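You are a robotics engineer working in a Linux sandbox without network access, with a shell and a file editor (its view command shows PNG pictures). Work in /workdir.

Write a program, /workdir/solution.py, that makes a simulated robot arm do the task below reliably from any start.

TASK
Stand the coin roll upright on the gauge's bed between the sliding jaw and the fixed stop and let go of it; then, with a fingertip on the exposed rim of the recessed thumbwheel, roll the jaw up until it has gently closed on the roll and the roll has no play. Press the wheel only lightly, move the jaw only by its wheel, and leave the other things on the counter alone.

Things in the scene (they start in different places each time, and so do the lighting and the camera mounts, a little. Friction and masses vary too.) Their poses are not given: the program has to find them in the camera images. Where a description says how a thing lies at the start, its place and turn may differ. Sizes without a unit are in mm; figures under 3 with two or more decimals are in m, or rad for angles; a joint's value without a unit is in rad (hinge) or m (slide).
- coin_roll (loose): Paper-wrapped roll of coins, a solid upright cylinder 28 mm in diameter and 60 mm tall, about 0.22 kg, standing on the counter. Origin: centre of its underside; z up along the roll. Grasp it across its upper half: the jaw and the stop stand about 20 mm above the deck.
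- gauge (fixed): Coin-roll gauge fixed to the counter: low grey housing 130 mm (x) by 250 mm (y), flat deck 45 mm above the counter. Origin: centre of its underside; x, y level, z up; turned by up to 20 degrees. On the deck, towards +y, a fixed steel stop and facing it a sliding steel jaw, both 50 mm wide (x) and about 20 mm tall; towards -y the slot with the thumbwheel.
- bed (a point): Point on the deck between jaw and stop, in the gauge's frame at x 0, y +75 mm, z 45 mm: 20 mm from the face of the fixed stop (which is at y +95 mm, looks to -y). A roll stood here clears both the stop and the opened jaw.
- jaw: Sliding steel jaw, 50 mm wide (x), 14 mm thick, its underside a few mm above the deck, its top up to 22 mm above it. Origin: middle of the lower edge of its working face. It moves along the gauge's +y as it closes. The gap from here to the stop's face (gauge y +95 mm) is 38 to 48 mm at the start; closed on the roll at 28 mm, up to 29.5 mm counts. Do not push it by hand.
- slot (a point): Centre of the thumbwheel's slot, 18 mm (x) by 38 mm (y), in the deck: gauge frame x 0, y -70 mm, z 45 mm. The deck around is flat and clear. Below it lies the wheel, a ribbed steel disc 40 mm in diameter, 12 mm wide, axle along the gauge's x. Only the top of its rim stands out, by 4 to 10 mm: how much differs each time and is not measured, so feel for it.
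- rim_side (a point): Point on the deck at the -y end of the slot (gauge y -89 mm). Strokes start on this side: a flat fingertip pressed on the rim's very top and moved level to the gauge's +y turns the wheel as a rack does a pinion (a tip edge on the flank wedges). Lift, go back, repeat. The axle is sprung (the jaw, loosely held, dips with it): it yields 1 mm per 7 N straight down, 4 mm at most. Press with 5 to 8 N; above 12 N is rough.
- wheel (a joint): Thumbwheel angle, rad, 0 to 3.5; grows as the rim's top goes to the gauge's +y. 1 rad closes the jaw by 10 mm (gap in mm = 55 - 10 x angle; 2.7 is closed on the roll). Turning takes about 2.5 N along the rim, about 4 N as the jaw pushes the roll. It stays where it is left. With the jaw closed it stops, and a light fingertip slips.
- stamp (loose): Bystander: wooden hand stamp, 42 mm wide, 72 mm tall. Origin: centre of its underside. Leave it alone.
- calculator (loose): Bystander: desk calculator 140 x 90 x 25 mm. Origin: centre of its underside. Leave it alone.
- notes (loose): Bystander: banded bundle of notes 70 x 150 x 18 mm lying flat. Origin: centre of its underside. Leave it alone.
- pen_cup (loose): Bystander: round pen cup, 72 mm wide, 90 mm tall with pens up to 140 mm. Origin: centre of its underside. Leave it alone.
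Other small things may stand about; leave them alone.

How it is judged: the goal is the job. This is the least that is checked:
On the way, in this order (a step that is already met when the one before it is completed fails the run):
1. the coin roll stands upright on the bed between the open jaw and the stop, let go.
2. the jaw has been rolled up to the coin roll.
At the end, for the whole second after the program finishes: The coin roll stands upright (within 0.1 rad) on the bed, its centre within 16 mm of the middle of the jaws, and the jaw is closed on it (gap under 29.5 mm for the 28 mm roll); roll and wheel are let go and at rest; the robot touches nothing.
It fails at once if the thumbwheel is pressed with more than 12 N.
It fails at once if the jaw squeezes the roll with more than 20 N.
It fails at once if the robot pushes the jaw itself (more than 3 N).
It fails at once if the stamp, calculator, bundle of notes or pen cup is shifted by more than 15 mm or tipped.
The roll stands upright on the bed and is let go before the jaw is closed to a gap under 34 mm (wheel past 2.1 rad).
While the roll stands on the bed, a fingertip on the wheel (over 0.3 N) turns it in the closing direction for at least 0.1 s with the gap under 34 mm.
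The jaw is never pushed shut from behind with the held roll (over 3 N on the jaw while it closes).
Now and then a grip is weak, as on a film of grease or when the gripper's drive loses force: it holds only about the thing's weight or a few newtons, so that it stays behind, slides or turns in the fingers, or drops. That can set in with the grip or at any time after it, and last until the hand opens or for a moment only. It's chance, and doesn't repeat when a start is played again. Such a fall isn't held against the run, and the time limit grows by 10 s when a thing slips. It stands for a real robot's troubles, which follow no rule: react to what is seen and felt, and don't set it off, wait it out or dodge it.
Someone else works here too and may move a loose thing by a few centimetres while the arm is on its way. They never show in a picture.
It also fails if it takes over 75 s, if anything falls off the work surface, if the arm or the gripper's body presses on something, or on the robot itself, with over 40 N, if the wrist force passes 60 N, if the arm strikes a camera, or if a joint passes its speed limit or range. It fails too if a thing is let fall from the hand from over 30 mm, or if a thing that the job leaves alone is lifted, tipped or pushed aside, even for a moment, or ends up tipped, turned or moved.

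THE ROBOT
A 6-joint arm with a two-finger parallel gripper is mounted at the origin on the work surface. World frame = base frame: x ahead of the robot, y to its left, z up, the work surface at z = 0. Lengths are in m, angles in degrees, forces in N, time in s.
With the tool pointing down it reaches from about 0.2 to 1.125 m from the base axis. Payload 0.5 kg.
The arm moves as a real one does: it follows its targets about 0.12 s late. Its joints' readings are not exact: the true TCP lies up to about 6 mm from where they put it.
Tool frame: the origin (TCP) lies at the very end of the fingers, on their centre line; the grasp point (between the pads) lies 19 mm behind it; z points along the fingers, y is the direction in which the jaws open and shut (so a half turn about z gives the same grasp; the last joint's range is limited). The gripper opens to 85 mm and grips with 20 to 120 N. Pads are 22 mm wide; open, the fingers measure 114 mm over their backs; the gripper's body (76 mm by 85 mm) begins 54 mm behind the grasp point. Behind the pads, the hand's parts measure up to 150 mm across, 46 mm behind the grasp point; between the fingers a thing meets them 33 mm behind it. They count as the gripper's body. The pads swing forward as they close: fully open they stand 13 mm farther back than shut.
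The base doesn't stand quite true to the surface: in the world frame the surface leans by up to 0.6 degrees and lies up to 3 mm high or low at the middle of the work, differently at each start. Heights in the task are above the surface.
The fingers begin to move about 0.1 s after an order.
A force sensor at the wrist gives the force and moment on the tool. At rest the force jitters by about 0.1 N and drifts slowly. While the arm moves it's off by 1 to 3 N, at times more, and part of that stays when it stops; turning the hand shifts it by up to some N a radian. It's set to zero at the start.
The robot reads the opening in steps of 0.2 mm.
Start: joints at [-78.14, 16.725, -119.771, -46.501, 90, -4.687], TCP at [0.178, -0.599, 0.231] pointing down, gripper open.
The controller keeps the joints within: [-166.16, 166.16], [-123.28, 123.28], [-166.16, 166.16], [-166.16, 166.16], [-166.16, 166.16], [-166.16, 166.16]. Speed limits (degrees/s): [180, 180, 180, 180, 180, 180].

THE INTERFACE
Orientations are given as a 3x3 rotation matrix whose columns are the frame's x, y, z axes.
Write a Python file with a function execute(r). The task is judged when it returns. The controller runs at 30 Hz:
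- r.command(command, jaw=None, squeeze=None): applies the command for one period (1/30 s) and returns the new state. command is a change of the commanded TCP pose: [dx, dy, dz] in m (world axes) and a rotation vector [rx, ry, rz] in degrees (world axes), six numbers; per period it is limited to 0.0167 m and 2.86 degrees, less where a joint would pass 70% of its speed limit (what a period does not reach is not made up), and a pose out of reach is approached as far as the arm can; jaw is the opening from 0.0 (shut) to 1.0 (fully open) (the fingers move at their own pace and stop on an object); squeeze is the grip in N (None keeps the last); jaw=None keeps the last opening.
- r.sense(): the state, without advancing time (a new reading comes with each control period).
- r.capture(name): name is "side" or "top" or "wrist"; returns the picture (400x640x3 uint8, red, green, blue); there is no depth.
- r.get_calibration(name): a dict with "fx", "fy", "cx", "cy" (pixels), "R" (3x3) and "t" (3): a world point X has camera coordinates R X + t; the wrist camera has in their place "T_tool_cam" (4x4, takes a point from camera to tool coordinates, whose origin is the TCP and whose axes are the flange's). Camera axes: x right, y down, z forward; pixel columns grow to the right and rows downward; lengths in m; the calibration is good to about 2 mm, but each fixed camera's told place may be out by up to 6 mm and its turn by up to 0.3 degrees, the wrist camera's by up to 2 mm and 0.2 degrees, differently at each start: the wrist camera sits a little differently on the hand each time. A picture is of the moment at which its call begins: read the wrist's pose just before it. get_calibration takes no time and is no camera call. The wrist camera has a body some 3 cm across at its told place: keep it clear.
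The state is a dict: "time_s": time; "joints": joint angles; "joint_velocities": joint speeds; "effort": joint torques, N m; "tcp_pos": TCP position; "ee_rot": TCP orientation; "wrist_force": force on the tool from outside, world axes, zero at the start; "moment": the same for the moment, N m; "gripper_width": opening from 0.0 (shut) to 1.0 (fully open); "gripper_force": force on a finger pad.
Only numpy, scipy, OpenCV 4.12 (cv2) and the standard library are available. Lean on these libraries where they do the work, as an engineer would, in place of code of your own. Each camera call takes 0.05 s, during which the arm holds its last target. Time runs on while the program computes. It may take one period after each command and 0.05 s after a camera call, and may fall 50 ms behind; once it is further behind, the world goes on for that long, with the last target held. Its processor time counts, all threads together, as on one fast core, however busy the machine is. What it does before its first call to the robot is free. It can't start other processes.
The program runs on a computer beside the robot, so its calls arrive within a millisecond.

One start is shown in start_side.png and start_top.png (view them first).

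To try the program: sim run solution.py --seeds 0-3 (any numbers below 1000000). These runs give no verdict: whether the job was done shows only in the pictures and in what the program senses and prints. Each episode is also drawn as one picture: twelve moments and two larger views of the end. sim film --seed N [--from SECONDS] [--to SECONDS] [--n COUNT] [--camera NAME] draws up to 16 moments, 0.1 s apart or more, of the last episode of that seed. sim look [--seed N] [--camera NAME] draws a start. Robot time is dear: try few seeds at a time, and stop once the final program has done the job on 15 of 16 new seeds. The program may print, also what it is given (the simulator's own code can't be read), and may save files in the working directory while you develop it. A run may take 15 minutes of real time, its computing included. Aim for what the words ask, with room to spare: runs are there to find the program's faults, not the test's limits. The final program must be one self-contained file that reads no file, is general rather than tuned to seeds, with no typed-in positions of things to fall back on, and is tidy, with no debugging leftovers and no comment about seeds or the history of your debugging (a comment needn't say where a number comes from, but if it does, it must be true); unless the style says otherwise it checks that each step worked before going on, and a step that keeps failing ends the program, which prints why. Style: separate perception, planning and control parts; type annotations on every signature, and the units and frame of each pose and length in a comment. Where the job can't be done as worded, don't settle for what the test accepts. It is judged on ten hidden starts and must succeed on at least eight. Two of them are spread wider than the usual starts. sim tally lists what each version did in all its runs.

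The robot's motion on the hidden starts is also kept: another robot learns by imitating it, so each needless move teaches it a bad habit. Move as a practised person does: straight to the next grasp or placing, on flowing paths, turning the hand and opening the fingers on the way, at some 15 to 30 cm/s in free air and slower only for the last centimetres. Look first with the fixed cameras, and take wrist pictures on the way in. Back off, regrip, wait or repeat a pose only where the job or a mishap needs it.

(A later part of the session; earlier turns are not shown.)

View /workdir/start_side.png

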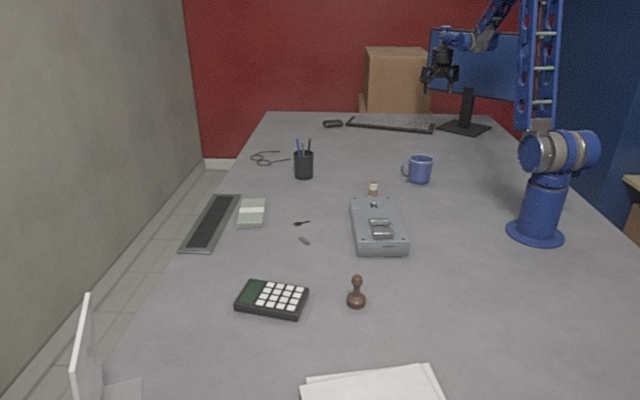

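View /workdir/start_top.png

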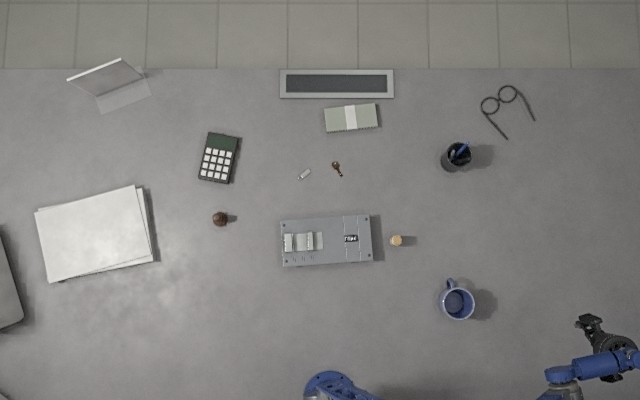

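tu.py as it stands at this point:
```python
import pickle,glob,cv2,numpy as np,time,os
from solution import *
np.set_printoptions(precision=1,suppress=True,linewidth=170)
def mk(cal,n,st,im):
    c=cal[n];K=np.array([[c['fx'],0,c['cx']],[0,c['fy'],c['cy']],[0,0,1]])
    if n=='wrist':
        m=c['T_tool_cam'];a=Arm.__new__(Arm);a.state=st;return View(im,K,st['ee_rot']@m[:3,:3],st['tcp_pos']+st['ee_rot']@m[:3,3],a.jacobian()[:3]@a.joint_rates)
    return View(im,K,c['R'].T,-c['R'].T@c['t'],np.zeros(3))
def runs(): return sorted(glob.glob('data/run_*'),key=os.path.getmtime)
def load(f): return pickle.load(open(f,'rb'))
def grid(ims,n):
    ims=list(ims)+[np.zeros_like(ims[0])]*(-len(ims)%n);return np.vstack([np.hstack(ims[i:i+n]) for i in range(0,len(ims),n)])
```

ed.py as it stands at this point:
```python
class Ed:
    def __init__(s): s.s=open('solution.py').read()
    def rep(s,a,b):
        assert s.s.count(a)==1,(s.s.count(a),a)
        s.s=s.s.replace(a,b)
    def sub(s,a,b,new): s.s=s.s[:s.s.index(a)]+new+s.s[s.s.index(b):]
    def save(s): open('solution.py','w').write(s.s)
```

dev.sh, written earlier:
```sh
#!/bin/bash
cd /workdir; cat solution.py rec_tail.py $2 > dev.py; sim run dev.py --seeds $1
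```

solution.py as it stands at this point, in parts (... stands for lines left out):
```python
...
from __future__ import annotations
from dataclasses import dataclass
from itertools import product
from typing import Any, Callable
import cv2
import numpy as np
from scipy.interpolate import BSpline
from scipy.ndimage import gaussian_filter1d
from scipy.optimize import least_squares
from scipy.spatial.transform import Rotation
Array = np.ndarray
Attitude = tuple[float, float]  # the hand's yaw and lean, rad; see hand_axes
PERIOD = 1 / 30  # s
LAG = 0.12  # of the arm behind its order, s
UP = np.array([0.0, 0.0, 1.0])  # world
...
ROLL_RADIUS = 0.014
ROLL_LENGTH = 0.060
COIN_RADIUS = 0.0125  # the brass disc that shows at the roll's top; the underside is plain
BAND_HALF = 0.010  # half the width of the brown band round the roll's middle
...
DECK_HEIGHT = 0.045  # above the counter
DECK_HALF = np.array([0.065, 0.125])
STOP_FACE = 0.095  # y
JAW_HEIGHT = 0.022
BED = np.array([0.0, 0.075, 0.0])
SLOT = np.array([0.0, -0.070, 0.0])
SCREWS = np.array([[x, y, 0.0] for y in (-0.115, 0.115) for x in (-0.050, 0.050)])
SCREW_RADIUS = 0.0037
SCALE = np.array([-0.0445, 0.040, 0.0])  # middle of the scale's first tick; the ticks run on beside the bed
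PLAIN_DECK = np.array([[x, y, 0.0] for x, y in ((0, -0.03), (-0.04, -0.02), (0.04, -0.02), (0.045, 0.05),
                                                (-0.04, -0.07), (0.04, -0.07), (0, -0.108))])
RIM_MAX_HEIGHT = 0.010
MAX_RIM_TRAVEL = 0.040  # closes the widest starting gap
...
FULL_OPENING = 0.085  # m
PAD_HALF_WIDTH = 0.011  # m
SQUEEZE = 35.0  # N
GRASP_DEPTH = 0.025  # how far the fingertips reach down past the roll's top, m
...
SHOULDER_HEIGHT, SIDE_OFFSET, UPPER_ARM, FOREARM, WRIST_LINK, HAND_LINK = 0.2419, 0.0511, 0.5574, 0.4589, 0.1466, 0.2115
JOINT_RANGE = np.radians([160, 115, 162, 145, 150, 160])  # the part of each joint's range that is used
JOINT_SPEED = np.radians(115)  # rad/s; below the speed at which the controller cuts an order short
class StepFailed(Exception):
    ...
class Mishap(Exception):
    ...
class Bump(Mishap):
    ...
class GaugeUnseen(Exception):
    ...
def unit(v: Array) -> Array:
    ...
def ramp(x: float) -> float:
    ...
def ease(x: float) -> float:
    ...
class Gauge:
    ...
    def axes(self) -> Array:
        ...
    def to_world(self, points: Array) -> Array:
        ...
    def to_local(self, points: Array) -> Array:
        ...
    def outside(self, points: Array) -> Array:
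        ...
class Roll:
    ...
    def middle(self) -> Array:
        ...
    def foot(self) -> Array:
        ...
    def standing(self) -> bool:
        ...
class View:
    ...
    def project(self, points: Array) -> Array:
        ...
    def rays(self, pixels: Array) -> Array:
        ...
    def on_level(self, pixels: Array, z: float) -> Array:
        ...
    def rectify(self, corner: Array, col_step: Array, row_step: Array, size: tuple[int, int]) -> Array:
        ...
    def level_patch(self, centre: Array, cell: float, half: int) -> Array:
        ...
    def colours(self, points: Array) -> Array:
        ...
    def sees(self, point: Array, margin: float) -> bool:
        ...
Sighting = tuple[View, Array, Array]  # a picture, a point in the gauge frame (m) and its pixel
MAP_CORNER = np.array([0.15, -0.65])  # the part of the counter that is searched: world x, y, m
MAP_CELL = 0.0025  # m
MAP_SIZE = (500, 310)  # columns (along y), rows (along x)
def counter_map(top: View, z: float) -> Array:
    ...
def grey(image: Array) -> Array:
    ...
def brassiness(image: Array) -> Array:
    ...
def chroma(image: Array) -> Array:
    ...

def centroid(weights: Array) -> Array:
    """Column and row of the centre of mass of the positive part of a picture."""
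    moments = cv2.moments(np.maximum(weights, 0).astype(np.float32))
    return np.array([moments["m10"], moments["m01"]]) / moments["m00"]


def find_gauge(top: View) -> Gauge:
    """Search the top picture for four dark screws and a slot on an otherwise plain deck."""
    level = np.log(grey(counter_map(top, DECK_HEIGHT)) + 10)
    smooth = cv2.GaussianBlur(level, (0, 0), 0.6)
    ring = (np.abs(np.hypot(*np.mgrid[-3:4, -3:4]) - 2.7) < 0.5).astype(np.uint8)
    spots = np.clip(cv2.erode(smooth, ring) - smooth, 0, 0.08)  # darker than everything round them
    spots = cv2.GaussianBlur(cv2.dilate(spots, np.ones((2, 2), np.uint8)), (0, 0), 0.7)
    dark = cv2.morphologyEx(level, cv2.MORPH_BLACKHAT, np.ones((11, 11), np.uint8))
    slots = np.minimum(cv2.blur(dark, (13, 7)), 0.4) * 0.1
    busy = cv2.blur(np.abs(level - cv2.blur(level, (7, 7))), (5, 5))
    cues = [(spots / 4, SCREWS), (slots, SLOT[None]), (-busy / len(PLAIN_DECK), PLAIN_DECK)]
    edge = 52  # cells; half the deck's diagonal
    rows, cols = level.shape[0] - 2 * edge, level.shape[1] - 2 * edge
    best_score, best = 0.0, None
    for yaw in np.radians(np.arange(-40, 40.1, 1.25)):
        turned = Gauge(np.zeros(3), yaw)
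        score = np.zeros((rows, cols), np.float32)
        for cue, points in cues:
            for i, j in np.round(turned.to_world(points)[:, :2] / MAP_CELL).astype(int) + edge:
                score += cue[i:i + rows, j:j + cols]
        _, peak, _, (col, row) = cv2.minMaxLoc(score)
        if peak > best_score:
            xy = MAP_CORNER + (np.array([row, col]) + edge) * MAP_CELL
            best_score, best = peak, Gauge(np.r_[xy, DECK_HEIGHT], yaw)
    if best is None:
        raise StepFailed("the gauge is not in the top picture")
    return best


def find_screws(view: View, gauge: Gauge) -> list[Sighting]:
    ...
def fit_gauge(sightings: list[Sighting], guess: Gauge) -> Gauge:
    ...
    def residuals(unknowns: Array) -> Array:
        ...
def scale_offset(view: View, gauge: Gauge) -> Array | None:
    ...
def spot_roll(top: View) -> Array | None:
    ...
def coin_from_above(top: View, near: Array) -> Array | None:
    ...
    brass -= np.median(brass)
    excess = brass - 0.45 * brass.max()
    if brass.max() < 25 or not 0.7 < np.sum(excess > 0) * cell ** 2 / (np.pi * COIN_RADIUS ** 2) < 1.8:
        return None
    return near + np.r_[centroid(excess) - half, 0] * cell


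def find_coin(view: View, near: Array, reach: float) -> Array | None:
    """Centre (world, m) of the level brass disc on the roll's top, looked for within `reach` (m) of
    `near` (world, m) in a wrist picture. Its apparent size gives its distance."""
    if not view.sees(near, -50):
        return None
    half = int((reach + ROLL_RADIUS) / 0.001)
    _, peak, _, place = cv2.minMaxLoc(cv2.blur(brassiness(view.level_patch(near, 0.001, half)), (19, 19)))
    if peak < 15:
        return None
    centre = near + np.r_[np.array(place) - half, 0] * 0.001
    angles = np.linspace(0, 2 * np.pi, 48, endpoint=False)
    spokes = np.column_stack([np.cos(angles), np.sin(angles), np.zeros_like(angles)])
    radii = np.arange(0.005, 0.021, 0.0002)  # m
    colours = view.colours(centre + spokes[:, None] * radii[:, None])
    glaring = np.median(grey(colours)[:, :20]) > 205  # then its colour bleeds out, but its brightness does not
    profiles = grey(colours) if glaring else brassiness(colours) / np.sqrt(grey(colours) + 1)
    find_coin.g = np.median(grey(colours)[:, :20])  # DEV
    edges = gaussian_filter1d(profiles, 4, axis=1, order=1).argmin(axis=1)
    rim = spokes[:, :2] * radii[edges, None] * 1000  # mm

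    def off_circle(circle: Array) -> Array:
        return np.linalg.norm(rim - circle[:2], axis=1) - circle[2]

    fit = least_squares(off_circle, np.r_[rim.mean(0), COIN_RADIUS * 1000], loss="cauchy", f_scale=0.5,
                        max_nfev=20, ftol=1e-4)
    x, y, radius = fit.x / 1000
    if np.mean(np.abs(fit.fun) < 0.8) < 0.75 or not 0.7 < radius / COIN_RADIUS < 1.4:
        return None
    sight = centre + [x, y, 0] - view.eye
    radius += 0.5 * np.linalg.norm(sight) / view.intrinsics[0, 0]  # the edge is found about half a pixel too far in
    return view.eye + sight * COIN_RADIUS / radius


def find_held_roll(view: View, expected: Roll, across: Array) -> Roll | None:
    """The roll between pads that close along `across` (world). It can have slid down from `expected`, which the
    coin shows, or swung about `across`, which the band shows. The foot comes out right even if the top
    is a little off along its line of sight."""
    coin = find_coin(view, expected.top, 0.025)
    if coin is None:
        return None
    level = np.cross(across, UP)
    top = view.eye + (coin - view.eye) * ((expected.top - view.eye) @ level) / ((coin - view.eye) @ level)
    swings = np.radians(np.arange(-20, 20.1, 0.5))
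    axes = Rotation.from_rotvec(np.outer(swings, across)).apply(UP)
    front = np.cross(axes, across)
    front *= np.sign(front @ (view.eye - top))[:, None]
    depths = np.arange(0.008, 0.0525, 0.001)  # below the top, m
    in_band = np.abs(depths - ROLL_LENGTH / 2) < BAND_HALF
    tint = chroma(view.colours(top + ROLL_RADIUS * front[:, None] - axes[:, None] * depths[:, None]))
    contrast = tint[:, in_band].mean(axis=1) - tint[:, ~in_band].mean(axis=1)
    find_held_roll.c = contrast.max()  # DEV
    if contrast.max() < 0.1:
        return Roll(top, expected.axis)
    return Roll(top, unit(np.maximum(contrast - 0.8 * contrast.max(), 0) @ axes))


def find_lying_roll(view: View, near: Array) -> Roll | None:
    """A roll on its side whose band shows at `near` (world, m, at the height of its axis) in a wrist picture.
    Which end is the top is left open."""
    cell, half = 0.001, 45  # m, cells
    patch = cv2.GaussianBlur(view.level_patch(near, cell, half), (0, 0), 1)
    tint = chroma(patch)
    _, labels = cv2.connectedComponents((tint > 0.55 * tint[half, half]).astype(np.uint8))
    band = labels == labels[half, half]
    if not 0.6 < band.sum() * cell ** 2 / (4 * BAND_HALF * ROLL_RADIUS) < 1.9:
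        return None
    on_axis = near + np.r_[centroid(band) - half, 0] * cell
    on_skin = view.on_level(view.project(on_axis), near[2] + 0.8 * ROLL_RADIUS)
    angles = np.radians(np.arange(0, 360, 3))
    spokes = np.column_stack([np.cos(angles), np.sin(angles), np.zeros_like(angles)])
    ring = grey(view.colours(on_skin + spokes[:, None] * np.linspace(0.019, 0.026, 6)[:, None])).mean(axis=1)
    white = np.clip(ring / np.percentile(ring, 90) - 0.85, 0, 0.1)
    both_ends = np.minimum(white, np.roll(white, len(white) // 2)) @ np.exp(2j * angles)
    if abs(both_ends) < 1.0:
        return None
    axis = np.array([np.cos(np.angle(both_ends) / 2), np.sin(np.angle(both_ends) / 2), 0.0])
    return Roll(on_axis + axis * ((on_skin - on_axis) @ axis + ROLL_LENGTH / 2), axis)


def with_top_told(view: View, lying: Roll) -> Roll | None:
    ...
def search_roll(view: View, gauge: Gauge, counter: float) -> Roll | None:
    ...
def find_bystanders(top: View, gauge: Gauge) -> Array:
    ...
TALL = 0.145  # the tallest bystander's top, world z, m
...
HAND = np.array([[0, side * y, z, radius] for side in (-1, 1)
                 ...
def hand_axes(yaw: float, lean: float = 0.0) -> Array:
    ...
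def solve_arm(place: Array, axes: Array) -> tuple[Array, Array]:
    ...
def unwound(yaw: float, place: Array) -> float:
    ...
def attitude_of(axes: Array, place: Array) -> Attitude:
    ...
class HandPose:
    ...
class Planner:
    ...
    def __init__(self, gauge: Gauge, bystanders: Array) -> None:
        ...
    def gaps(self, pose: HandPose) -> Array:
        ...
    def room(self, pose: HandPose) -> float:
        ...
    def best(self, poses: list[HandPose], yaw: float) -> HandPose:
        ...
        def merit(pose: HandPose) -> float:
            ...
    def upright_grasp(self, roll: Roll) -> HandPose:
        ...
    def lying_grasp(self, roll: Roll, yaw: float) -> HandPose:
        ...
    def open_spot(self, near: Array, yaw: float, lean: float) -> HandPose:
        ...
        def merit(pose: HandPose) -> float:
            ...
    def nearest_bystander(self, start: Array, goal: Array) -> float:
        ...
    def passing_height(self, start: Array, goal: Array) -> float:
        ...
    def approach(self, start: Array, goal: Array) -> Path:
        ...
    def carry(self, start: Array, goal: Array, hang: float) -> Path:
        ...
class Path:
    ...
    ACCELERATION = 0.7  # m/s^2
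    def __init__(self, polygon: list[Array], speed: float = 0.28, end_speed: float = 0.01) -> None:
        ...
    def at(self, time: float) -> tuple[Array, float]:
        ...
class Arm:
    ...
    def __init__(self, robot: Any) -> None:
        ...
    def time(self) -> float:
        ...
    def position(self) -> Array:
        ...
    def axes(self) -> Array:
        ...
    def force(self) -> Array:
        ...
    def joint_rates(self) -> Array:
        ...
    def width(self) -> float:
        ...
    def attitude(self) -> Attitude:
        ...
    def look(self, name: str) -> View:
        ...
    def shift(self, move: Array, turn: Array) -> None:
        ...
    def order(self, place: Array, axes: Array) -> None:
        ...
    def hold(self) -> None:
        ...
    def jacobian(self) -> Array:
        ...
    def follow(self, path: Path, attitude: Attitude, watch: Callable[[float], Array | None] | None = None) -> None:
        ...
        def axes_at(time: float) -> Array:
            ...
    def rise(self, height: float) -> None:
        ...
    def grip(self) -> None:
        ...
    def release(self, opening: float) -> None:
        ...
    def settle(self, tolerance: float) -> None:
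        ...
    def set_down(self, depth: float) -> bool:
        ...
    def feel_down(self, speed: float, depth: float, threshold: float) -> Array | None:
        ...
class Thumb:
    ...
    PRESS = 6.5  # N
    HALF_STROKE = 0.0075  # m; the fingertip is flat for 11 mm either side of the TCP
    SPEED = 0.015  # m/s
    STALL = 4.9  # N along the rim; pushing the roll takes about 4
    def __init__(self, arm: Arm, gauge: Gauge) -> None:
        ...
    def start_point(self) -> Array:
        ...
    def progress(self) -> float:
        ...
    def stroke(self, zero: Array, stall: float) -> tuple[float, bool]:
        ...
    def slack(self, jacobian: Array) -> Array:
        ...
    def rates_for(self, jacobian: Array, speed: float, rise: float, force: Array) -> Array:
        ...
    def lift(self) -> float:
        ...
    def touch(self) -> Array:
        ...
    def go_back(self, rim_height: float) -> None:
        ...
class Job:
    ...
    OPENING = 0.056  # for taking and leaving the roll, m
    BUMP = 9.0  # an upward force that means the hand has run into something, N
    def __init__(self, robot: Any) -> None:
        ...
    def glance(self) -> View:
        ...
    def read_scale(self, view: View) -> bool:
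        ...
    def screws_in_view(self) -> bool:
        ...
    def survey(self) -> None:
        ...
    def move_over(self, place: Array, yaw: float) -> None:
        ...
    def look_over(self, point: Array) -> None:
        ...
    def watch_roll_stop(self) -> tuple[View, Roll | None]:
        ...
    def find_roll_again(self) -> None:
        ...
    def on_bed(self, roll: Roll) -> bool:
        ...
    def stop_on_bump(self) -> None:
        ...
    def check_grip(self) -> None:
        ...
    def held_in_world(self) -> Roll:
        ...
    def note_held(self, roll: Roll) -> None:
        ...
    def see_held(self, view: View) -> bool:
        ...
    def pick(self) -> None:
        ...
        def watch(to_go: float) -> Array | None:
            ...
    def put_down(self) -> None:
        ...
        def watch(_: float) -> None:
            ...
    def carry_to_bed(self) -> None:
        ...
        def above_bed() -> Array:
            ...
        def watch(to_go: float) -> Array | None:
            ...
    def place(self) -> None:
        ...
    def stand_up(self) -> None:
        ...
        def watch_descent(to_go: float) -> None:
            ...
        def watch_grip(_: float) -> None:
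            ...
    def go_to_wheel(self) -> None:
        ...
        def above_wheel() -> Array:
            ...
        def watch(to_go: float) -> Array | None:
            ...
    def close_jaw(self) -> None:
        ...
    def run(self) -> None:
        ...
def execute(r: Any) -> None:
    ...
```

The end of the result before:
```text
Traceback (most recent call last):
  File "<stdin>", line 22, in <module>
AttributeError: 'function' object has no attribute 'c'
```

```bash
cd /workdir; cat > th.py <<'E'
from tu import *
T=[];find_held_roll.c=0
for f in runs():
    cal,pics,log=load(f);r=spot_roll(mk(cal,*pics[0]));H=[];held=None;A=[]
    for n,st,im in pics[1:16]:
        if n!='wrist':continue
        v=mk(cal,n,st,im);p,R=st['tcp_pos'],st['ee_rot']
        if st['gripper_force']>10:
            if held is None:
                h=find_held_roll(v,Roll(r,UP),R[:,1]);x0=((r-p)@R*1e3).round(1)[::2]
                ex=Roll(h.foot+.06*UP,UP) if h else Roll(r,UP)
            else: ex=Roll(p+R@held.top,R@held.axis)
            h=find_held_roll(v,ex,R[:,1])
            if h:
                held=Roll((h.top-p)@R,h.axis@R);c=find_coin(v,ex.top,.025);T.append((find_coin.g,(c[2]-h.top[2])*1e3))
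            H.append(h and (held.foot*1e3).round(1)[::2].tolist())
        elif not H:
            c=find_coin(v,r,.08);A.append(c is not None and int(find_coin.g))
            if c is not None:r=c
        else:break
    print(f[9:-4],A,x0,int(find_coin.g),round(float(find_held_roll.c),2),*H)
T=np.array(T)
for a in range(60,260,20):
    m=(T[:,0]>=a)&(T[:,0]<a+20)
    if m.any():print(a,m.sum(),T[m,1].mean().round(1),T[m,1].std().round(1))
E
python3 th.py
```

```text
15067461 [178, 187, 198, 207] [271.8  45.2] 189 0.0 None None None None None None None
15070918 [False, 173, 178, 188] [ -0.9 -24.8] 134 0.27 [-0.3, 34.5] [-0.3, 34.5] [-0.3, 34.5] [-0.3, 34.5] [-0.6, 34.5] [-0.3, 34.5] [-0.2, 34.4] [-0.3, 34.5] [-0.4, 34.6]
15124440 [222, 198, 179, 171] [ -1.1 -26.4] 157 0.27 [-0.3, 32.2]
15125515 [False, False, 140, 144] [ -4.  -17.2] 104 0.25 [-1.4, 37.8]
15406305 [167, 164, 157] [  0.1 -28.4] 103 0.23 [1.5, 29.2] [1.8, 29.1] [1.5, 29.1] [1.4, 29.1] [1.5, 29.0] [1.6, 29.1]
15415495 [133, 134, 124] [ -0.3 -28. ] 104 0.25 [1.9, 28.0] [1.8, 28.0] [1.7, 28.0] [1.6, 27.9] [1.8, 27.9] [1.7, 28.0]
15416506 [191, 190, 197] [360.9  64.6] 94 0.25 None None None None None
15439250 [187, 179, 193] [ -1.8 -24.7] 236 0.2 [-1.9, 35.1]
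15590861 [191, 190, 197] [360.1  68.7] 91 0.2 None None None None None
15592490 [195, 201, 199] [ -0.4 -27.1] 131 0.24 [-0.7, 34.3] [-0.7, 34.4] [-0.3, 34.3] [-0.7, 34.3] [-0.4, 34.3] [-0.3, 34.4]
15596506 [132, 137, 133] [ -1.1 -25.7] 90 0.22 [2.1, 26.1] [2.2, 26.1] [2.0, 26.1] [2.0, 26.1] [2.0, 26.1] [2.3, 26.1] [1.8, 26.1]
15600231 [187, 178, 193] [ -1.2 -25.9] 242 0.19 [-1.4, 33.9] [-1.2, 33.9] [-1.5, 34.0] [-1.2, 33.8]
15727300 [176, 158, 158] [ -0.9 -26. ] 155 0.25 [0.8, 30.7]
15759062 [194, 204, 211] [  4.1 -38.7] 227 0.18 [-2.4, 35.5] [-2.5, 35.5]
15760169 [170, 155, 152] [ -0.2 -26.2] 116 0.21 [1.4, 30.6] [1.6, 30.5]
15787107 [False, 165, 159] [ -0.8 -26. ] 130 0.22 [1.1, 31.2] [1.2, 31.2] [1.1, 31.2]
15802478 [184, 185, 171] [  0.3 -25.8] 109 0.22 [0.9, 29.9] [0.9, 29.9] [0.7, 29.9]
15924995 [170, 155, 152] [ -0.2 -26.2] 116 0.21 [1.4, 30.6] [1.6, 30.5]
15925682 [194, 204, 211] [  4.1 -38.7] 227 0.18 [-2.4, 35.5] [-2.5, 35.5]
15975568 [False, 181, 141] [ -0.8 -26.1] 102 0.24 [-0.3, 33.0] [-0.2, 32.9] [-0.1, 32.9] [-0.3, 32.8]
15987233 [182, 189, 198] [243.7  69.5] 72 0.24 None None None None
16047308 [False, 184, 183] [ -1.  -23.2] 124 0.19 [0.5, 35.0] [0.6, 35.0] [0.4, 34.9] [0.3, 35.0] [0.6, 34.9] [0.6, 35.0]
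16047606 [148, 147, 143] [ -0.1 -23.1] 109 0.24 [1.9, 33.9] [2.0, 33.9] [2.0, 33.9] [2.0, 33.9] [1.8, 34.0]
16048117 [216, 185, 185] [ -0.9 -23.4] 119 0.24 [0.2, 35.1] [0.1, 35.1] [0.1, 35.2] [-0.2, 35.3] [0.2, 35.2] [-0.1, 35.3]
16050941 [226, 205, 204] [ -1.1 -24. ] 123 0.29 [-0.6, 35.3] [-0.6, 35.3] [0.9, 38.6] [0.5, 38.6] [0.5, 38.7]
16068416 [181, 172, 170] [ -1.2 -23. ] 128 0.25 [-0.0, 35.2] [0.2, 35.2] [0.1, 35.2] [0.1, 35.2] [0.4, 35.2] [0.2, 35.3]
16071367 [170, 186, 178] [ -1.1 -23.1] 120 0.27 [0.3, 31.9] [0.2, 31.9] [0.3, 31.9] [0.4, 31.9] [0.2, 32.0] [0.2, 32.0]
16073255 [195, 188, 189] [ -1.1 -22.9] 114 0.27 [-0.4, 35.5] [-0.2, 35.5] [-0.4, 35.5] [-0.4, 35.5] [-0.5, 35.5] [-0.3, 35.4]
16074013 [167, 169, 172] [  0.1 -23. ] 142 0.24 [1.2, 35.3]
16335404 [200, 197, 191] [ -1.5 -22.8] 168 0.26 [-0.2, 35.3] [0.0, 35.2] [0.0, 35.2] [-0.0, 35.3] [-0.0, 35.2] [-0.2, 35.2]
16337016 [222, 226, 229] [370.6  79.9] 96 0.26 None None None None None None None
16337249 [140, 141, 141] [  0.6 -23.7] 149 0.25 [2.5, 33.2] [2.3, 33.2] [2.7, 33.2] [2.6, 33.2] [2.2, 33.2] [2.5, 33.2] [2.6, 33.2]
16341117 [171, 166, 148] [ -0.9 -23.5] 91 0.23 [0.8, 31.8] [0.8, 31.8] [0.9, 31.8] [1.1, 31.8] [1.2, 31.7] [0.9, 31.8] [1.2, 31.9]
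16361292 [209, 213, 223] [  1.5 -28.3] 245 0.1 [1.3, 36.2] [1.3, 36.4] [1.3, 36.5]
16364343 [239, 222, 230] [  7.4 -39.3] 239 0.26 [0.3, 36.3]
60 2 -2.1 0.1
80 21 -1.2 0.8
100 30 -0.8 0.9
120 33 -1.1 0.8
140 16 -0.7 0.5
160 7 -1.6 0.7
180 3 -1.5 0.1
220 9 6.6 2.1
240 4 -0.8 4.7
```

```bash
cd /workdir; python3 - <<'E'
from ed import Ed
e=Ed()
e.sub("def find_coin(","def find_held_roll(",'''def fit_rim(profiles: Array, spokes: Array, radii: Array) -> tuple[Array, float] | None:
    """The circle through the steepest drop of each profile, sampled along unit `spokes` (world) at `radii` (m):
    its centre's offset from the hub (world, m) and its radius (m). None unless it is round and about coin size."""
    edges = gaussian_filter1d(profiles, 4, axis=1, order=1).argmin(axis=1)
    rim = spokes[:, :2] * radii[edges, None] * 1000  # mm

    def off_circle(circle: Array) -> Array:
        return np.linalg.norm(rim - circle[:2], axis=1) - circle[2]

    fit = least_squares(off_circle, np.r_[rim.mean(0), COIN_RADIUS * 1000], loss="cauchy", f_scale=0.5,
                        max_nfev=20, ftol=1e-4)
    x, y, radius = fit.x / 1000
    if np.mean(np.abs(fit.fun) < 0.8) < 0.75 or not 0.7 < radius / COIN_RADIUS < 1.4:
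        return None
    return np.array([x, y, 0.0]), radius


def find_coin(view: View, near: Array, reach: float) -> Array | None:
    """Centre (world, m) of the level brass disc on the roll's top, looked for within `reach` (m) of
    `near` (world, m) in a wrist picture. Its apparent size gives its distance; in strong glare, which
    smears its colour, only its bright outline is used and it is taken to be at the height of `near`."""
    if not view.sees(near, -50):
        return None
    half = int((reach + ROLL_RADIUS) / 0.001)
    _, peak, _, place = cv2.minMaxLoc(cv2.blur(brassiness(view.level_patch(near, 0.001, half)), (19, 19)))
    if peak < 15:
        return None
    hub = near + np.r_[np.array(place) - half, 0] * 0.001
    spokes, radii = level_spokes(48), np.arange(0.005, 0.021, 0.0002)  # m
    colours = view.colours(hub + spokes[:, None] * radii[:, None])
    brightness = grey(colours)
    find_coin.g = np.median(brightness[:, :20])  # DEV
    circle = fit_rim(brassiness(colours) / np.sqrt(brightness + 1), spokes, radii)
    if circle is not None:
        sight = hub + circle[0] - view.eye
        half_pixel = 0.5 * np.linalg.norm(sight) / view.intrinsics[0, 0]  # the edge is found this far too far in, m
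        return view.eye + sight * COIN_RADIUS / (circle[1] + half_pixel)
    circle = fit_rim(brightness, spokes, radii) if np.median(brightness[:, :20]) > 215 else None
    return None if circle is None else hub + circle[0]


''')
e.rep('''def find_gauge(''','''def level_spokes(count: int) -> Array:
    """Evenly spread level unit vectors (world), the first along x."""
    angles = np.linspace(0, 2 * np.pi, count, endpoint=False)
    return np.column_stack([np.cos(angles), np.sin(angles), np.zeros(count)])


def find_gauge(''')
e.rep('''    angles = np.radians(np.arange(0, 360, 3))
    spokes = np.column_stack([np.cos(angles), np.sin(angles), np.zeros_like(angles)])
''','''    spokes = level_spokes(120)
''')
e.rep("@ np.exp(2j * angles)","@ (spokes[:, 0] + 1j * spokes[:, 1]) ** 2")
e.save()
E
python3 th.py | grep -v "^160[4-7]"
```

```text
15067461 [178, 187, 198, 207] [  0.1 -27.2] 181 0.19 [-0.3, 34.9] [-0.1, 35.0] [-0.2, 35.0] [-0.4, 35.0] [-0.4, 34.9] [-0.4, 35.0] [-0.5, 35.1]
15070918 [False, 173, 178, 188] [ -0.9 -24.8] 134 0.27 [-0.3, 34.5] [-0.3, 34.5] [-0.3, 34.5] [-0.3, 34.5] [-0.6, 34.5] [-0.3, 34.5] [-0.2, 34.4] [-0.3, 34.5] [-0.4, 34.6]
15124440 [222, 199, 179, 171] [ -1.2 -26.1] 158 0.28 [-0.4, 32.2]
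15125515 [False, False, 140, 144] [ -4.  -17.2] 104 0.25 [-1.4, 37.8]
15406305 [167, 164, 157] [  0.1 -28.4] 103 0.23 [1.5, 29.2] [1.8, 29.1] [1.5, 29.1] [1.4, 29.1] [1.5, 29.0] [1.6, 29.1]
15415495 [133, 134, 124] [ -0.3 -28. ] 104 0.25 [1.9, 28.0] [1.8, 28.0] [1.7, 28.0] [1.6, 27.9] [1.8, 27.9] [1.7, 28.0]
15416506 [191, 190, 197] [ -0.5 -25.8] 230 0.28 [-0.8, 35.1] [-0.8, 35.2] [-0.9, 35.1] [-0.2, 34.9] [-0.7, 35.2]
15439250 [187, 179, 193] [ -1.8 -24.7] 235 0.2 [-0.5, 31.9]
15590861 [191, 190, 197] [ -0.1 -27.4] 231 0.28 [-0.4, 33.5] [-0.4, 33.5] [-0.3, 33.5] [0.3, 33.2] [-0.1, 33.6]
15592490 [195, 201, 199] [ -0.4 -27.1] 131 0.24 [-0.7, 34.3] [-0.7, 34.4] [-0.3, 34.3] [-0.7, 34.3] [-0.4, 34.3] [-0.3, 34.4]
15596506 [132, 137, 133] [ -1.1 -25.7] 90 0.22 [2.1, 26.1] [2.2, 26.1] [2.0, 26.1] [2.0, 26.1] [2.0, 26.1] [2.3, 26.1] [1.8, 26.1]
15600231 [187, 178, 193] [ -1.2 -25.9] 242 0.19 [0.0, 30.7] [0.2, 30.8] [0.2, 30.7] [0.1, 30.8]
15727300 [176, 158, 158] [ -0.9 -26. ] 155 0.25 [0.8, 30.7]
15759062 [194, 204, 211] [ -1.1 -26.8] 227 0.19 [-1.3, 34.7] [-1.4, 34.7]
15760169 [170, 155, 152] [ -0.2 -26.2] 116 0.21 [1.4, 30.6] [1.6, 30.5]
15787107 [False, 165, 159] [ -0.8 -26. ] 130 0.22 [1.1, 31.2] [1.2, 31.2] [1.1, 31.2]
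15802478 [184, 185, 171] [  0.3 -25.8] 109 0.22 [0.9, 29.9] [0.9, 29.9] [0.7, 29.9]
15924995 [170, 155, 152] [ -0.2 -26.2] 116 0.21 [1.4, 30.6] [1.6, 30.5]
15925682 [194, 204, 211] [ -1.1 -26.8] 227 0.19 [-1.3, 34.7] [-1.4, 34.7]
15975568 [False, 181, 141] [ -0.8 -26.1] 102 0.24 [-0.3, 33.0] [-0.2, 32.9] [-0.1, 32.9] [-0.3, 32.8]
15987233 [182, 189, 198] [ -0.5 -26. ] 211 0.26 [-1.7, 36.5] [-1.7, 36.6] [-1.9, 36.5] [-1.7, 36.6]
16335404 [200, 197, 191] [ -1.5 -22.8] 168 0.26 [-0.2, 35.3] [0.0, 35.2] [0.0, 35.2] [-0.0, 35.3] [-0.0, 35.2] [-0.2, 35.2]
16337016 [222, 226, 229] [  0.7 -23.6] 183 0.25 [0.0, 39.5] [-0.4, 39.6] [0.4, 39.3] [-0.1, 39.4] [-0.1, 39.6] [-0.1, 39.6] [-0.1, 39.8]
16337249 [140, 141, 141] [  0.6 -23.7] 149 0.25 [2.5, 33.2] [2.3, 33.2] [2.7, 33.2] [2.6, 33.2] [2.2, 33.2] [2.5, 33.2] [2.6, 33.2]
16341117 [171, 166, 148] [ -0.9 -23.5] 91 0.23 [0.8, 31.8] [0.8, 31.8] [0.9, 31.8] [1.1, 31.8] [1.2, 31.7] [0.9, 31.8] [1.2, 31.9]
16361292 [209, 213, 223] [ -1.4 -23.3] 246 0.11 [-1.6, 40.9] [-3.8, 41.1] [-3.4, 41.1]
16364343 [239, 222, 230] [  0.5 -23.2] 240 0.28 [0.6, 37.7]
60 2 -2.1 0.1
80 21 -1.2 0.8
100 30 -0.8 0.9
120 32 -1.1 0.8
140 17 -0.7 0.5
160 7 -1.5 0.7
180 9 -0.8 1.1
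200 10 0.8 1.0
220 19 1.3 1.4
240 6 1.0 1.2
```

```bash
cd /workdir; sed -i 's/if contrast.max() < 0.1:/if contrast.max() < 0.15:/' solution.py; ./dev.sh 106,140 | grep -v "^ *gauge\|touch\|drawn\|coin "
cat > tt2.py <<'E'
def _tamper(s,c,jaw,squeeze):
    st=s.r.sense();z=st['tcp_pos'][2]
    if not hasattr(s,'ph'): s.ph=0
    if s.ph==0 and st['gripper_force']>20 and z>.12: s.ph=1
    if s.ph==1 and z<.115: s.ph=2;s.t0=st['time_s'];print('TAMPER',s.t0,st['tcp_pos'])
    if s.ph==2:
        if st['time_s']<s.t0+.12: return c,.37,squeeze
        s.ph=3
    return c,jaw,squeeze
E
./dev.sh 30,31 tt2.py | grep -v "^ *gauge\|touch\|drawn\|coin "; sed -n '/^class Job/,$p' solution.py
```

```text
seed 106: ran (18.2 s)
  peaks (forces smoothed over 0.04 s; joint_speed as a share of its limit): {'wrist_N': 8.94, 'joint_speed': 0.23}
  printed:
    held 3.5 (array([ -1.4,  -0.6, -19.2]), array([-1.6, -0.5, 40.8])) 34.1
    held 3.5 (array([ -1.4,  -0.6, -19.1]), array([-1.6, -0.5, 40.9])) 34.1
    held 4.12 (array([ -1.4,  -0.6, -18.9]), array([-1.6, -0.5, 41.1])) 34.5
    held 4.43 (array([ -1.4,  -0.6, -18.9]), array([-1.6, -0.5, 41.1])) 34.5
    held 4.75 (array([ -1.4,  -0.7, -19. ]), array([-1.6, -0.6, 41. ])) 34.5
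    held 5.27 (array([ -1.4,  -0.7, -19. ]), array([-1.6, -0.6, 41. ])) 34.5
    scale [ 0.8 -0.4  0. ]
    set 5.88 [ 1.8 74.4  6.3]
    scale [-0.4  0.   0. ]
    left [ 0.6 72.8 69.5]
    stroke 10.68 15.0 False pushed -0.1 of 2.4 False False False
    stroke 13.6 15.1 False pushed 1.4 of 2.4 False False False
    stroke 15.78 3.5 True pushed 2.6 of 2.4 False False True
    The jaw is closed on the roll.
    /workdir/data/run_16470982.pkl
seed 140: ran (20.13 s)
  peaks (forces smoothed over 0.04 s; joint_speed as a share of its limit): {'wrist_N': 9.09, 'joint_speed': 0.44}; upsets: ['coin_roll was moved 17 mm at 2.0 s']
  printed:
    held 4.17 (array([  0.5,  -0.9, -22. ]), array([ 0.6, -0.9, 38. ])) 34.3
    held 4.17 (array([  0.7,  -1. , -22.3]), array([ 0.6, -0.9, 37.7])) 34.3
    held 4.78 (array([  0.7,  -0.9, -22.3]), array([ 0.4, -1.7, 37.7])) 34.5
    held 5.4 (array([  0.7,  -1.4, -22.3]), array([ 0.1, -1.7, 37.7])) 34.5
    held 5.72 (array([  0.7,  -1.3, -22.1]), array([ 0.1, -1.9, 37.8])) 34.5
    held 6.03 (array([  0.7,  -1.2, -22. ]), array([ 0.1, -1.9, 38. ])) 34.5
    held 6.35 (array([  0.7,  -1.2, -21.9]), array([-0.1, -1.6, 38.1])) 34.5
    held 6.67 (array([  0.7,  -1.2, -21.9]), array([ 0.1, -1.6, 38.1])) 34.5
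    held 7.42 (array([  0.7,  -1.3, -21.7]), array([ 0.3, -0.6, 38.3])) 34.5
    scale [0.  0.4 0. ]
    set 8.3 [ 1.1 74.4  1.9]
    scale [0. 0. 0.]
    left [ 0.4 76.  58.8]
    stroke 12.75 14.9 False pushed 0.0 of 5.8 False False False
    stroke 15.5 15.2 False pushed 2.8 of 5.8 False False False
    stroke 17.72 6.5 True pushed 5.7 of 5.8 False False True
    The jaw is closed on the roll.
    /workdir/data/run_16471671.pkl
2 run
seed 30: ran (19.25 s)
  peaks (forces smoothed over 0.04 s; joint_speed as a share of its limit): {'wrist_N': 29.18, 'joint_speed': 0.22}
  printed:
    held 2.73 (array([ -1.1,  -0.2, -27.6]), array([ 1.2, -0.1, 32.3])) 34.1
    held 2.73 (array([  1.5,  -0.4, -31.6]), array([ 1.6, -0.3, 28.4])) 34.1
    held 3.35 (array([  1.5,  -0.4, -31.7]), array([ 1.7, -0.7, 28.3])) 34.6
    held 3.97 (array([  1.5,  -0.4, -31.7]), array([ 1.7, -0.9, 28.3])) 34.6
    held 4.28 (array([  1.5,  -0.4, -31.7]), array([ 1.7, -0.9, 28.3])) 34.6
    held 4.6 (array([  1.5,  -0.4, -31.7]), array([ 1.5, -0.5, 28.3])) 34.6
    held 5.18 (array([  1.5,  -0.4, -31.7]), array([ 1.7, -0.4, 28.3])) 34.6
    scale None
    TAMPER 5.3 [0.62497154 0.01458901 0.11409493]
    held 5.37 (array([  1.5,  -0.4, -31.6]), array([ 1.6, -0.4, 28.4])) 34.6
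    scale [ 1.2 -2.   0. ]
    held 6.42 (array([  1.5,  -0.6, -17.3]), array([ 1.1, -0.4, 42.7])) 34.5
    scale [0. 0. 0.]
    set 7.3 [ 0.9 73.9  1.8]
    scale [-1.2  0.   0. ]
    left [ 0.7 76.3 57.4]
    stroke 11.87 15.5 False pushed 0.1 of 6.3 False False False
    stroke 14.72 15.1 False pushed 5.9 of 6.3 False False False
    stroke 16.83 3.9 True pushed 6.1 of 6.3 False False True
    The jaw is closed on the roll.
    /workdir/data/run_16498128.pkl
seed 31: ran (15.28 s)
  peaks (forces smoothed over 0.04 s; joint_speed as a share of its limit): {'wrist_N': 13.65, 'joint_speed': 0.23}; upsets: ['coin_roll was moved 18 mm at 1.7 s']
  printed:
    held 3.43 (array([ -0.9,   1.2, -23.5]), array([-0.1,  1.3, 36.5])) 34.1
    held 3.43 (array([  0.1,   1.1, -25.2]), array([ 0.1,  1.2, 34.8])) 34.1
    held 4.05 (array([  0.1,   1.2, -25.1]), array([ 0. ,  0.3, 34.9])) 34.6
    held 4.43 (array([  0.1,   1.2, -25. ]), array([ 0.1,  0.6, 34.9])) 34.6
    held 4.75 (array([  0.1,   1.1, -25. ]), array([-0.,  1., 35.])) 34.6
    held 5.33 (array([  0.1,   1.1, -25.1]), array([ 0. ,  1.1, 34.9])) 34.6
    scale [0.  0.4 0. ]
    TAMPER 5.55 [0.59615518 0.07878554 0.11239575]
    set 5.88 [ 3.9 73.8  8.8]
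    scale [0. 0. 0.]
    left [ 4.2 74.  60.7]
    stroke 10.58 15.3 False pushed 4.6 of 6.6 False False False
    stroke 12.87 5.9 True pushed 6.7 of 6.6 False False True
    The jaw is closed on the roll.
    /workdir/data/run_16488837.pkl
2 run
class Job:
    """The steps of the task and what is known about the scene."""
    OPENING = 0.056  # for taking and leaving the roll, m
    BUMP = 9.0  # an upward force that means the hand has run into something, N

    def __init__(self, robot: Any) -> None:
        self.arm = Arm(robot)
        top = self.arm.look("top")
        self.gauge = find_gauge(top)
        self.planner = Planner(self.gauge, find_bystanders(top, self.gauge))
        spot = spot_roll(top)
        if spot is None:
            raise StepFailed("the coin roll is not in the top picture")
        self.roll = Roll(spot, UP)  # as last seen
        self.first_place = spot  # where the roll's top was at the start, world, m
        self.counter = 0.0  # the counter's height, world z, m
        self.held = self.roll  # the roll in the tool frame, while it is held
        self.play = 0.0  # between the roll, as it was stood on the bed, and the stop, m
        self.held_shows = False  # whether the wrist camera could make it out when it was gripped
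        self.sightings: list[Sighting] = []
        self.gauge_time = -np.inf  # when the wrist camera last fixed the gauge's pose, s
        self.look_time = -np.inf  # when the last wrist picture was taken, s

    # Looking.

    def glance(self) -> View:
        """Take a wrist picture, and improve the gauge's pose with any screws in it."""
        self.look_time = self.arm.time
        view = self.arm.look("wrist")
        seen = find_screws(view, self.gauge)
        if len(seen) >= 2:
            sightings = (self.sightings + seen)[-7:]
            gauge = fit_gauge(sightings, self.gauge)
            errors = [np.linalg.norm(view.project(gauge.to_world(screw)) - pixel) for _, screw, pixel in seen]
            if np.sort(errors)[1] < 8:
                self.sightings, self.gauge_time = sightings, self.look_time
                self.gauge = self.planner.gauge = gauge
                self.counter = gauge.origin[2] - DECK_HEIGHT
            print("gauge", round(self.arm.time, 2), np.round(errors, 1), np.round(gauge.origin * 1e3, 1), round(np.degrees(gauge.yaw), 2))  # DEV
        return view

    def read_scale(self, view: View) -> bool:
        """Correct the gauge's place by the scale in a wrist picture over the bed. Returns whether it shows."""
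        offset = scale_offset(view, self.gauge)
        print("scale", None if offset is None else np.round(offset @ self.gauge.axes * 1e3, 1))  # DEV
        if offset is not None:
            self.gauge = Gauge(self.gauge.origin + offset, self.gauge.yaw)
        return offset is not None

    def screws_in_view(self) -> bool:
        """Whether the screws at the wheel's end lie in the part of the wrist picture that the hand leaves free."""
        x, y, z = (self.gauge.to_world(SCREWS[:2].mean(axis=0)) - self.arm.position) @ self.arm.axes
        return bool(-0.01 - 0.25 * z < x < 0.095 + 0.2 * z and abs(y) < 0.06 + 0.8 * z)

    def survey(self) -> None:
        """Fix the gauge's pose from above the wheel, for when the pictures on the way have not done so."""
        for y in (-0.04, -0.09, 0.0):
            began = self.arm.time
            self.move_over(self.gauge.to_world(np.array([0.0, y, 0.11])), self.gauge.yaw)
            self.glance()
            if self.gauge_time > began:
                return
        raise StepFailed("the wrist camera cannot make out the gauge")

    def move_over(self, place: Array, yaw: float) -> None:
        """Move the hand, rising first, to a viewpoint (world, m) and let it come to rest."""
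        start = self.arm.target
        height = max(start[2], place[2], self.planner.passing_height(start, place) + 0.03)
        self.arm.follow(Path([start, np.r_[start[:2], height], np.r_[place[:2], height]]), (yaw, 0.0))
        self.arm.settle(0.003)

    def look_over(self, point: Array) -> None:
        """Bring the wrist camera high above a point (world x, y, m)."""
        yaw = self.gauge.yaw
        self.move_over(np.r_[point[:2] - 0.076 * hand_axes(yaw)[:2, 0], 0.17], yaw)

    def watch_roll_stop(self) -> tuple[View, Roll | None]:
        """Look with the wrist camera until the roll is at rest or not to be seen."""
        before = None
        for _ in range(12):
            view = self.glance()
            roll = search_roll(view, self.gauge, self.counter)
            if roll is None or (before is not None and np.linalg.norm(roll.middle - before.middle) < 0.002):
                break
            before = roll
            for _ in range(6):
                self.arm.hold()
        return view, roll

    def find_roll_again(self) -> None:
        """Find the roll after a mishap, however it stands or lies."""
        arm = self.arm
        arm.release(self.OPENING)
        arm.settle(0.003)
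        for attempt, aside in enumerate((0.0, 0.15, -0.15, -0.3, 0.3, 0.0, 0.0)):  # world y, m
            view, roll = self.watch_roll_stop()
            print("search", round(arm.time, 2), roll and (np.round(roll.middle * 1e3, 1), np.round(roll.axis, 2)))  # DEV
            if roll is None:
                spot = spot_roll(arm.look("top")) if attempt % 2 else None
                self.look_over(self.roll.top + [0, aside, 0] if spot is None else spot)
                continue
            told = roll if roll.standing else with_top_told(view, roll)
            if told is not None:
                self.roll = told
                return
            self.look_over(roll.middle + 0.13 * roll.axis * np.copysign(1, roll.axis @ arm.axes[:, 0]))
        raise StepFailed("the coin roll is lost from sight")

    def on_bed(self, roll: Roll) -> bool:
        """Whether a roll stands on the bed, well within the jaws' width."""
        x, y, z = self.gauge.to_local(roll.foot) - BED
        return bool(roll.standing and abs(x) < 0.011 and -0.016 < y < 0.010 and abs(z) < 0.012)

    # Handling the roll.

    def stop_on_bump(self) -> None:
        """Back off if something pushes the hand up."""
        if self.arm.force[2] > self.BUMP:
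            self.arm.order(self.arm.position + 0.002 * UP, self.arm.target_axes)
            raise Bump("the hand ran into something on its way down")

    def check_grip(self) -> None:
        """Raise a mishap if the fingers have closed on nothing."""
        if self.arm.width < 1.3 * ROLL_RADIUS:
            raise Mishap("the roll is not in the hand")

    def held_in_world(self) -> Roll:
        """The held roll's pose in the world."""
        return Roll(self.arm.position + self.arm.axes @ self.held.top, self.arm.axes @ self.held.axis)

    def note_held(self, roll: Roll) -> None:
        """Record that the hand holds the roll in this pose (world)."""
        self.held = Roll((roll.top - self.arm.position) @ self.arm.axes, roll.axis @ self.arm.axes)

    def see_held(self, view: View) -> bool:
        """Measure the held roll in a picture just taken. Returns whether that worked."""
        roll = find_held_roll(view, self.held_in_world(), self.arm.axes[:, 1])
        if roll is not None:
            self.note_held(roll)
        print("held", round(self.arm.time, 2), roll and (np.round(self.held.top * 1e3, 1), np.round(self.held.foot * 1e3, 1)), round(self.arm.state["gripper_force"], 1))  # DEV
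        return roll is not None

    def pick(self) -> None:
        """Go to the standing roll, following it with the wrist camera, and grip it."""
        arm = self.arm
        grasp = self.planner.upright_grasp(self.roll)
        lined_up = (np.linalg.norm((grasp.place - arm.target)[:2]) < 0.008
                    and np.allclose(arm.attitude, grasp.attitude, atol=0.3))
        path = Path([arm.target, grasp.place]) if lined_up else self.planner.approach(arm.target, grasp.place)
        marks = [mark for mark in (0.16, 0.09, 0.045) if mark < min(path.length, path.points[:, 2].max() - grasp.place[2] + 0.03)]  # distances to go for pictures, m
        misses = 0

        def watch(to_go: float) -> Array | None:
            nonlocal misses
            if to_go < min(0.06, path.length - 0.02):
                self.stop_on_bump()
            if not marks or to_go > marks[0]:
                return None
            marks.pop(0)
            top = find_coin(self.glance(), self.roll.top, 0.08)
            print("coin", round(arm.time, 2), round(to_go, 3), None if top is None else np.round(top * 1e3, 1))  # DEV
            misses = misses + 1 if top is None else 0
            if misses >= 2 and not marks:
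                raise Mishap("the roll is not under the hand")
            if top is None:
                return None
            self.roll = Roll(top, UP)
            place = top - GRASP_DEPTH * UP
            if self.planner.room(HandPose(place, grasp.attitude)) < min(0.0, self.planner.room(grasp) - 0.01):
                raise Mishap("the roll has been moved too close to something for this grasp")
            return place

        arm.opening = self.OPENING
        arm.follow(path, grasp.attitude, watch)
        if not self.sightings:
            self.counter = self.roll.foot[2]
        arm.settle(0.005)
        arm.grip()
        self.check_grip()
        self.note_held(self.roll)
        view = self.glance()
        self.held_shows = self.see_held(view)
        if self.held_shows:  # the roll still stands, so its top is right above its foot
            self.note_held(Roll(self.held_in_world().foot + ROLL_LENGTH * UP, UP))
            self.see_held(view)
        if abs(self.held.top[0]) > 0.007:
            raise Mishap("the roll does not sit well in the hand")

    def put_down(self) -> None:
        """Stand the slipping roll on the nearest flat place."""
        arm = self.arm
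        foot = self.held_in_world().foot + arm.target - arm.position
        if self.gauge.outside(foot) > 0.035:
            spot = np.r_[foot[:2], self.counter]
        else:
            x, y, _ = self.gauge.to_local(foot)
            spot = self.gauge.to_world(np.array([np.clip(x, -0.04, 0.04), -0.02, 0.0]))
            if foot[2] < spot[2] + 0.015:
                spot = np.r_[foot[:2], self.counter if self.gauge.outside(foot) > 0 else spot[2]]
        goal = arm.target + spot - foot + 0.008 * UP

        def watch(_: float) -> None:
            self.check_grip()
            self.stop_on_bump()

        if goal[2] < arm.target[2]:
            arm.follow(Path([arm.target, np.r_[goal[:2], arm.target[2]], goal], 0.2), arm.attitude, watch)
        arm.set_down(0.025)

    def carry_to_bed(self) -> None:
        """Carry the roll to just above the bed, watching the grip and looking for the gauge on the way."""
        arm = self.arm
        attitude = (self.gauge.yaw, 0.0)
        gripped = self.held
        misses = weak = 0  # pictures in a row without the roll; periods in a row with too little squeeze

        def above_bed() -> Array:
            return self.gauge.to_world(BED) + 0.006 * UP - hand_axes(*attitude) @ self.held.foot

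        path = self.planner.carry(arm.target, above_bed(), self.held.foot[2])
        marks = [0.035, 0.02]  # distances to go for a picture of the bed and, if that is blurred, another, m

        def watch(to_go: float) -> Array | None:
            nonlocal misses, weak
            self.check_grip()
            self.roll = self.held_in_world()
            if to_go < 0.05:
                self.stop_on_bump()
            was_weak = weak > 0
            weak = weak + 1 if arm.state["gripper_force"] < 0.6 * SQUEEZE else 0
            slipping = weak >= 4
            due = (was_weak and not weak) or arm.time - self.look_time > (0.3 if self.screws_in_view() else 0.6)
            if marks and to_go < marks[0]:
                marks.pop(0)
                if not self.sightings:
                    raise GaugeUnseen
                view = self.glance()
                self.see_held(view)
                if self.read_scale(view):
                    marks.clear()
            elif to_go > 0.07 and due:
                misses = 0 if self.see_held(self.glance()) else misses + 1
                slid = np.linalg.norm(self.held.foot - gripped.foot) > 0.006
                slipping |= self.held_shows and (slid or misses >= 2)
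            if slipping and to_go > 0.11:
                self.put_down()
                raise Mishap("the roll was slipping in the hand")
            return above_bed()

        arm.follow(path, attitude, watch)

    def place(self) -> None:
        """Carry the roll to the bed, stand it there and let go."""
        arm = self.arm
        for _ in range(3):
            try:
                self.carry_to_bed()
                arm.set_down(0.016)
                break
            except GaugeUnseen:
                self.survey()
            except Bump:
                if self.gauge.to_local(self.held_in_world().foot)[2] < JAW_HEIGHT / 2:
                    break
                arm.rise(0.03)
        else:
            self.put_down()
            raise Mishap("the roll does not go down between the jaw and the stop")
        self.roll = self.held_in_world()
        print("set", round(arm.time, 2), np.round(self.gauge.to_local(self.roll.foot) * 1e3, 1))  # DEV
        arm.release(self.OPENING)

    def stand_up(self) -> None:
        """Take the lying roll to an open place on the counter. Stand it up there if it could be gripped with
        the hand leaning; else lay it down there for another try."""
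        arm = self.arm
        grasp = self.planner.lying_grasp(self.roll, arm.attitude[0])
        yaw, lean = grasp.attitude
        by_ends = abs(hand_axes(yaw)[:, 1] @ self.roll.axis) > 0.5
        print("lying grasp", np.degrees(grasp.attitude), by_ends, self.planner.room(grasp))  # DEV

        def watch_descent(to_go: float) -> None:
            if to_go < 0.06:
                self.stop_on_bump()

        def watch_grip(_: float) -> None:
            self.check_grip()
            self.roll = self.held_in_world()

        arm.opening = FULL_OPENING if by_ends else self.OPENING
        arm.follow(self.planner.approach(arm.target, grasp.place), grasp.attitude, watch_descent)
        arm.settle(0.002)
        arm.grip()
        self.note_held(self.roll)
        near = np.r_[self.first_place[:2], self.counter + (ROLL_LENGTH / 2 + 0.011 if lean else 0.015)]
        drop = self.planner.open_spot(near, yaw, lean - np.sign(lean) * np.pi / 2)
        print("drop", np.round(drop.place, 3), np.degrees(drop.attitude), self.planner.room(drop))  # DEV
        arm.follow(self.planner.carry(arm.target, drop.place, 0.035), drop.attitude, watch_grip)
        arm.settle(0.003)
        if not arm.set_down(0.03):
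            raise Mishap("the roll did not meet the counter")
        self.roll = self.held_in_world()
        arm.release(FULL_OPENING if by_ends else self.OPENING)
        if lean:
            self.roll = Roll(self.roll.top, UP)
        else:
            arm.rise(0.06)
            self.find_roll_again()

    # Working the wheel.

    def go_to_wheel(self) -> None:
        """Leave the roll, check that it stands on the bed, and bring the shut fingers over the wheel."""
        arm = self.arm
        began, checked = arm.time, False

        def above_wheel() -> Array:
            return Thumb(arm, self.gauge).start_point() + (RIM_MAX_HEIGHT + 0.004) * UP

        def watch(to_go: float) -> Array | None:
            nonlocal checked
            if not checked and path.length - to_go > 0.02:
                checked = True
                view = self.glance()
                self.read_scale(view)
                top = find_coin(view, self.roll.top, 0.02)
                print("left", None if top is None else np.round(self.gauge.to_local(top) * 1e3, 1))  # DEV
                if top is None or not self.on_bed(Roll(top, UP)):
                    raise Mishap("the roll does not stand on the bed")
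                self.roll = Roll(view.on_level(view.project(top), self.gauge.origin[2] + ROLL_LENGTH), UP)
                self.play = STOP_FACE - ROLL_RADIUS - self.gauge.to_local(self.roll.top)[1]
            elif to_go > 0.012 and self.screws_in_view() and arm.time - self.look_time > 0.25:
                self.glance()
            if self.gauge.to_local(arm.position)[1] < BED[1] - 0.035:
                arm.opening = 0.0
            return above_wheel()

        start, goal = arm.target, above_wheel()
        over_start = np.r_[start[:2], max(start[2], self.roll.top[2] + 0.02)]
        path = Path([start, over_start, goal + 0.045 * UP, goal])
        arm.follow(path, (self.gauge.yaw, 0.0), watch)
        if not self.sightings:
            self.survey()
            arm.follow(Path([arm.target, above_wheel() + 0.03 * UP, above_wheel()]), (self.gauge.yaw, 0.0))

    def close_jaw(self) -> None:
        """Roll the wheel, stroke by stroke, until the jaw holds the roll against the stop."""
        arm = self.arm
        thumb = Thumb(arm, self.gauge)
        stood = coin_from_above(arm.look("top"), self.roll.top)
        travel = pushed = 0.0  # along the rim and of the roll, m
        stalls = 0
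        for _ in range(7):
            zero = thumb.touch()
            print("touch", round(arm.time, 2), np.round(self.gauge.to_local(arm.position) * 1e3, 1), np.round(zero, 2))  # DEV
            moved, stalled = thumb.stroke(zero, thumb.STALL + 0.7 * min(stalls, 2))
            rim_height = thumb.lift()
            travel += moved
            stalls += stalled
            stands = coin_from_above(arm.look("top"), self.roll.top)
            if stood is None or stands is None:
                closed = (stalled and travel > 0.015) or travel > MAX_RIM_TRAVEL + 0.015
            else:
                before, pushed = pushed, (stands - stood) @ thumb.along
                slipped = (before > 0.0015 or travel > MAX_RIM_TRAVEL + 0.01) and pushed - before < moved / 2 - 0.003
                closed = (stalled or slipped) and pushed > self.play - (0.002 if stalls < 2 else 0.005)
            print("stroke", round(arm.time, 2), round(moved * 1e3, 1), stalled, "pushed", round(pushed * 1e3, 1), "of", round(self.play * 1e3, 1), stood is None, stands is None, closed)  # DEV
            if closed:
                return
            thumb.go_back(rim_height)
        raise StepFailed("the jaw does not close on the roll")

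    def run(self) -> None:
        """The whole job."""
        for _ in range(6):
            try:
                while not self.on_bed(self.roll):
                    if self.arm.time > 60:
                        raise StepFailed("there is no time left to get the roll onto the bed")
                    if not self.roll.standing:
                        self.stand_up()
                        continue
                    self.pick()
                    self.place()
                    break
                self.go_to_wheel()
                break
            except Mishap as mishap:
                print(f"At {self.arm.time:.1f} s {mishap}; looking for the roll.")
                self.find_roll_again()
        else:
            raise StepFailed("the roll could not be stood on the bed")
        self.close_jaw()
        self.arm.rise(0.04)


def execute(r: Any) -> None:
    """Do the job; if a step keeps failing, stop and say why."""
    cv2.setNumThreads(1)
    try:
        Job(r).run()
        print("The jaw is closed on the roll.")
    except StepFailed as failure:
        print(f"Stopped: {failure}.")
```

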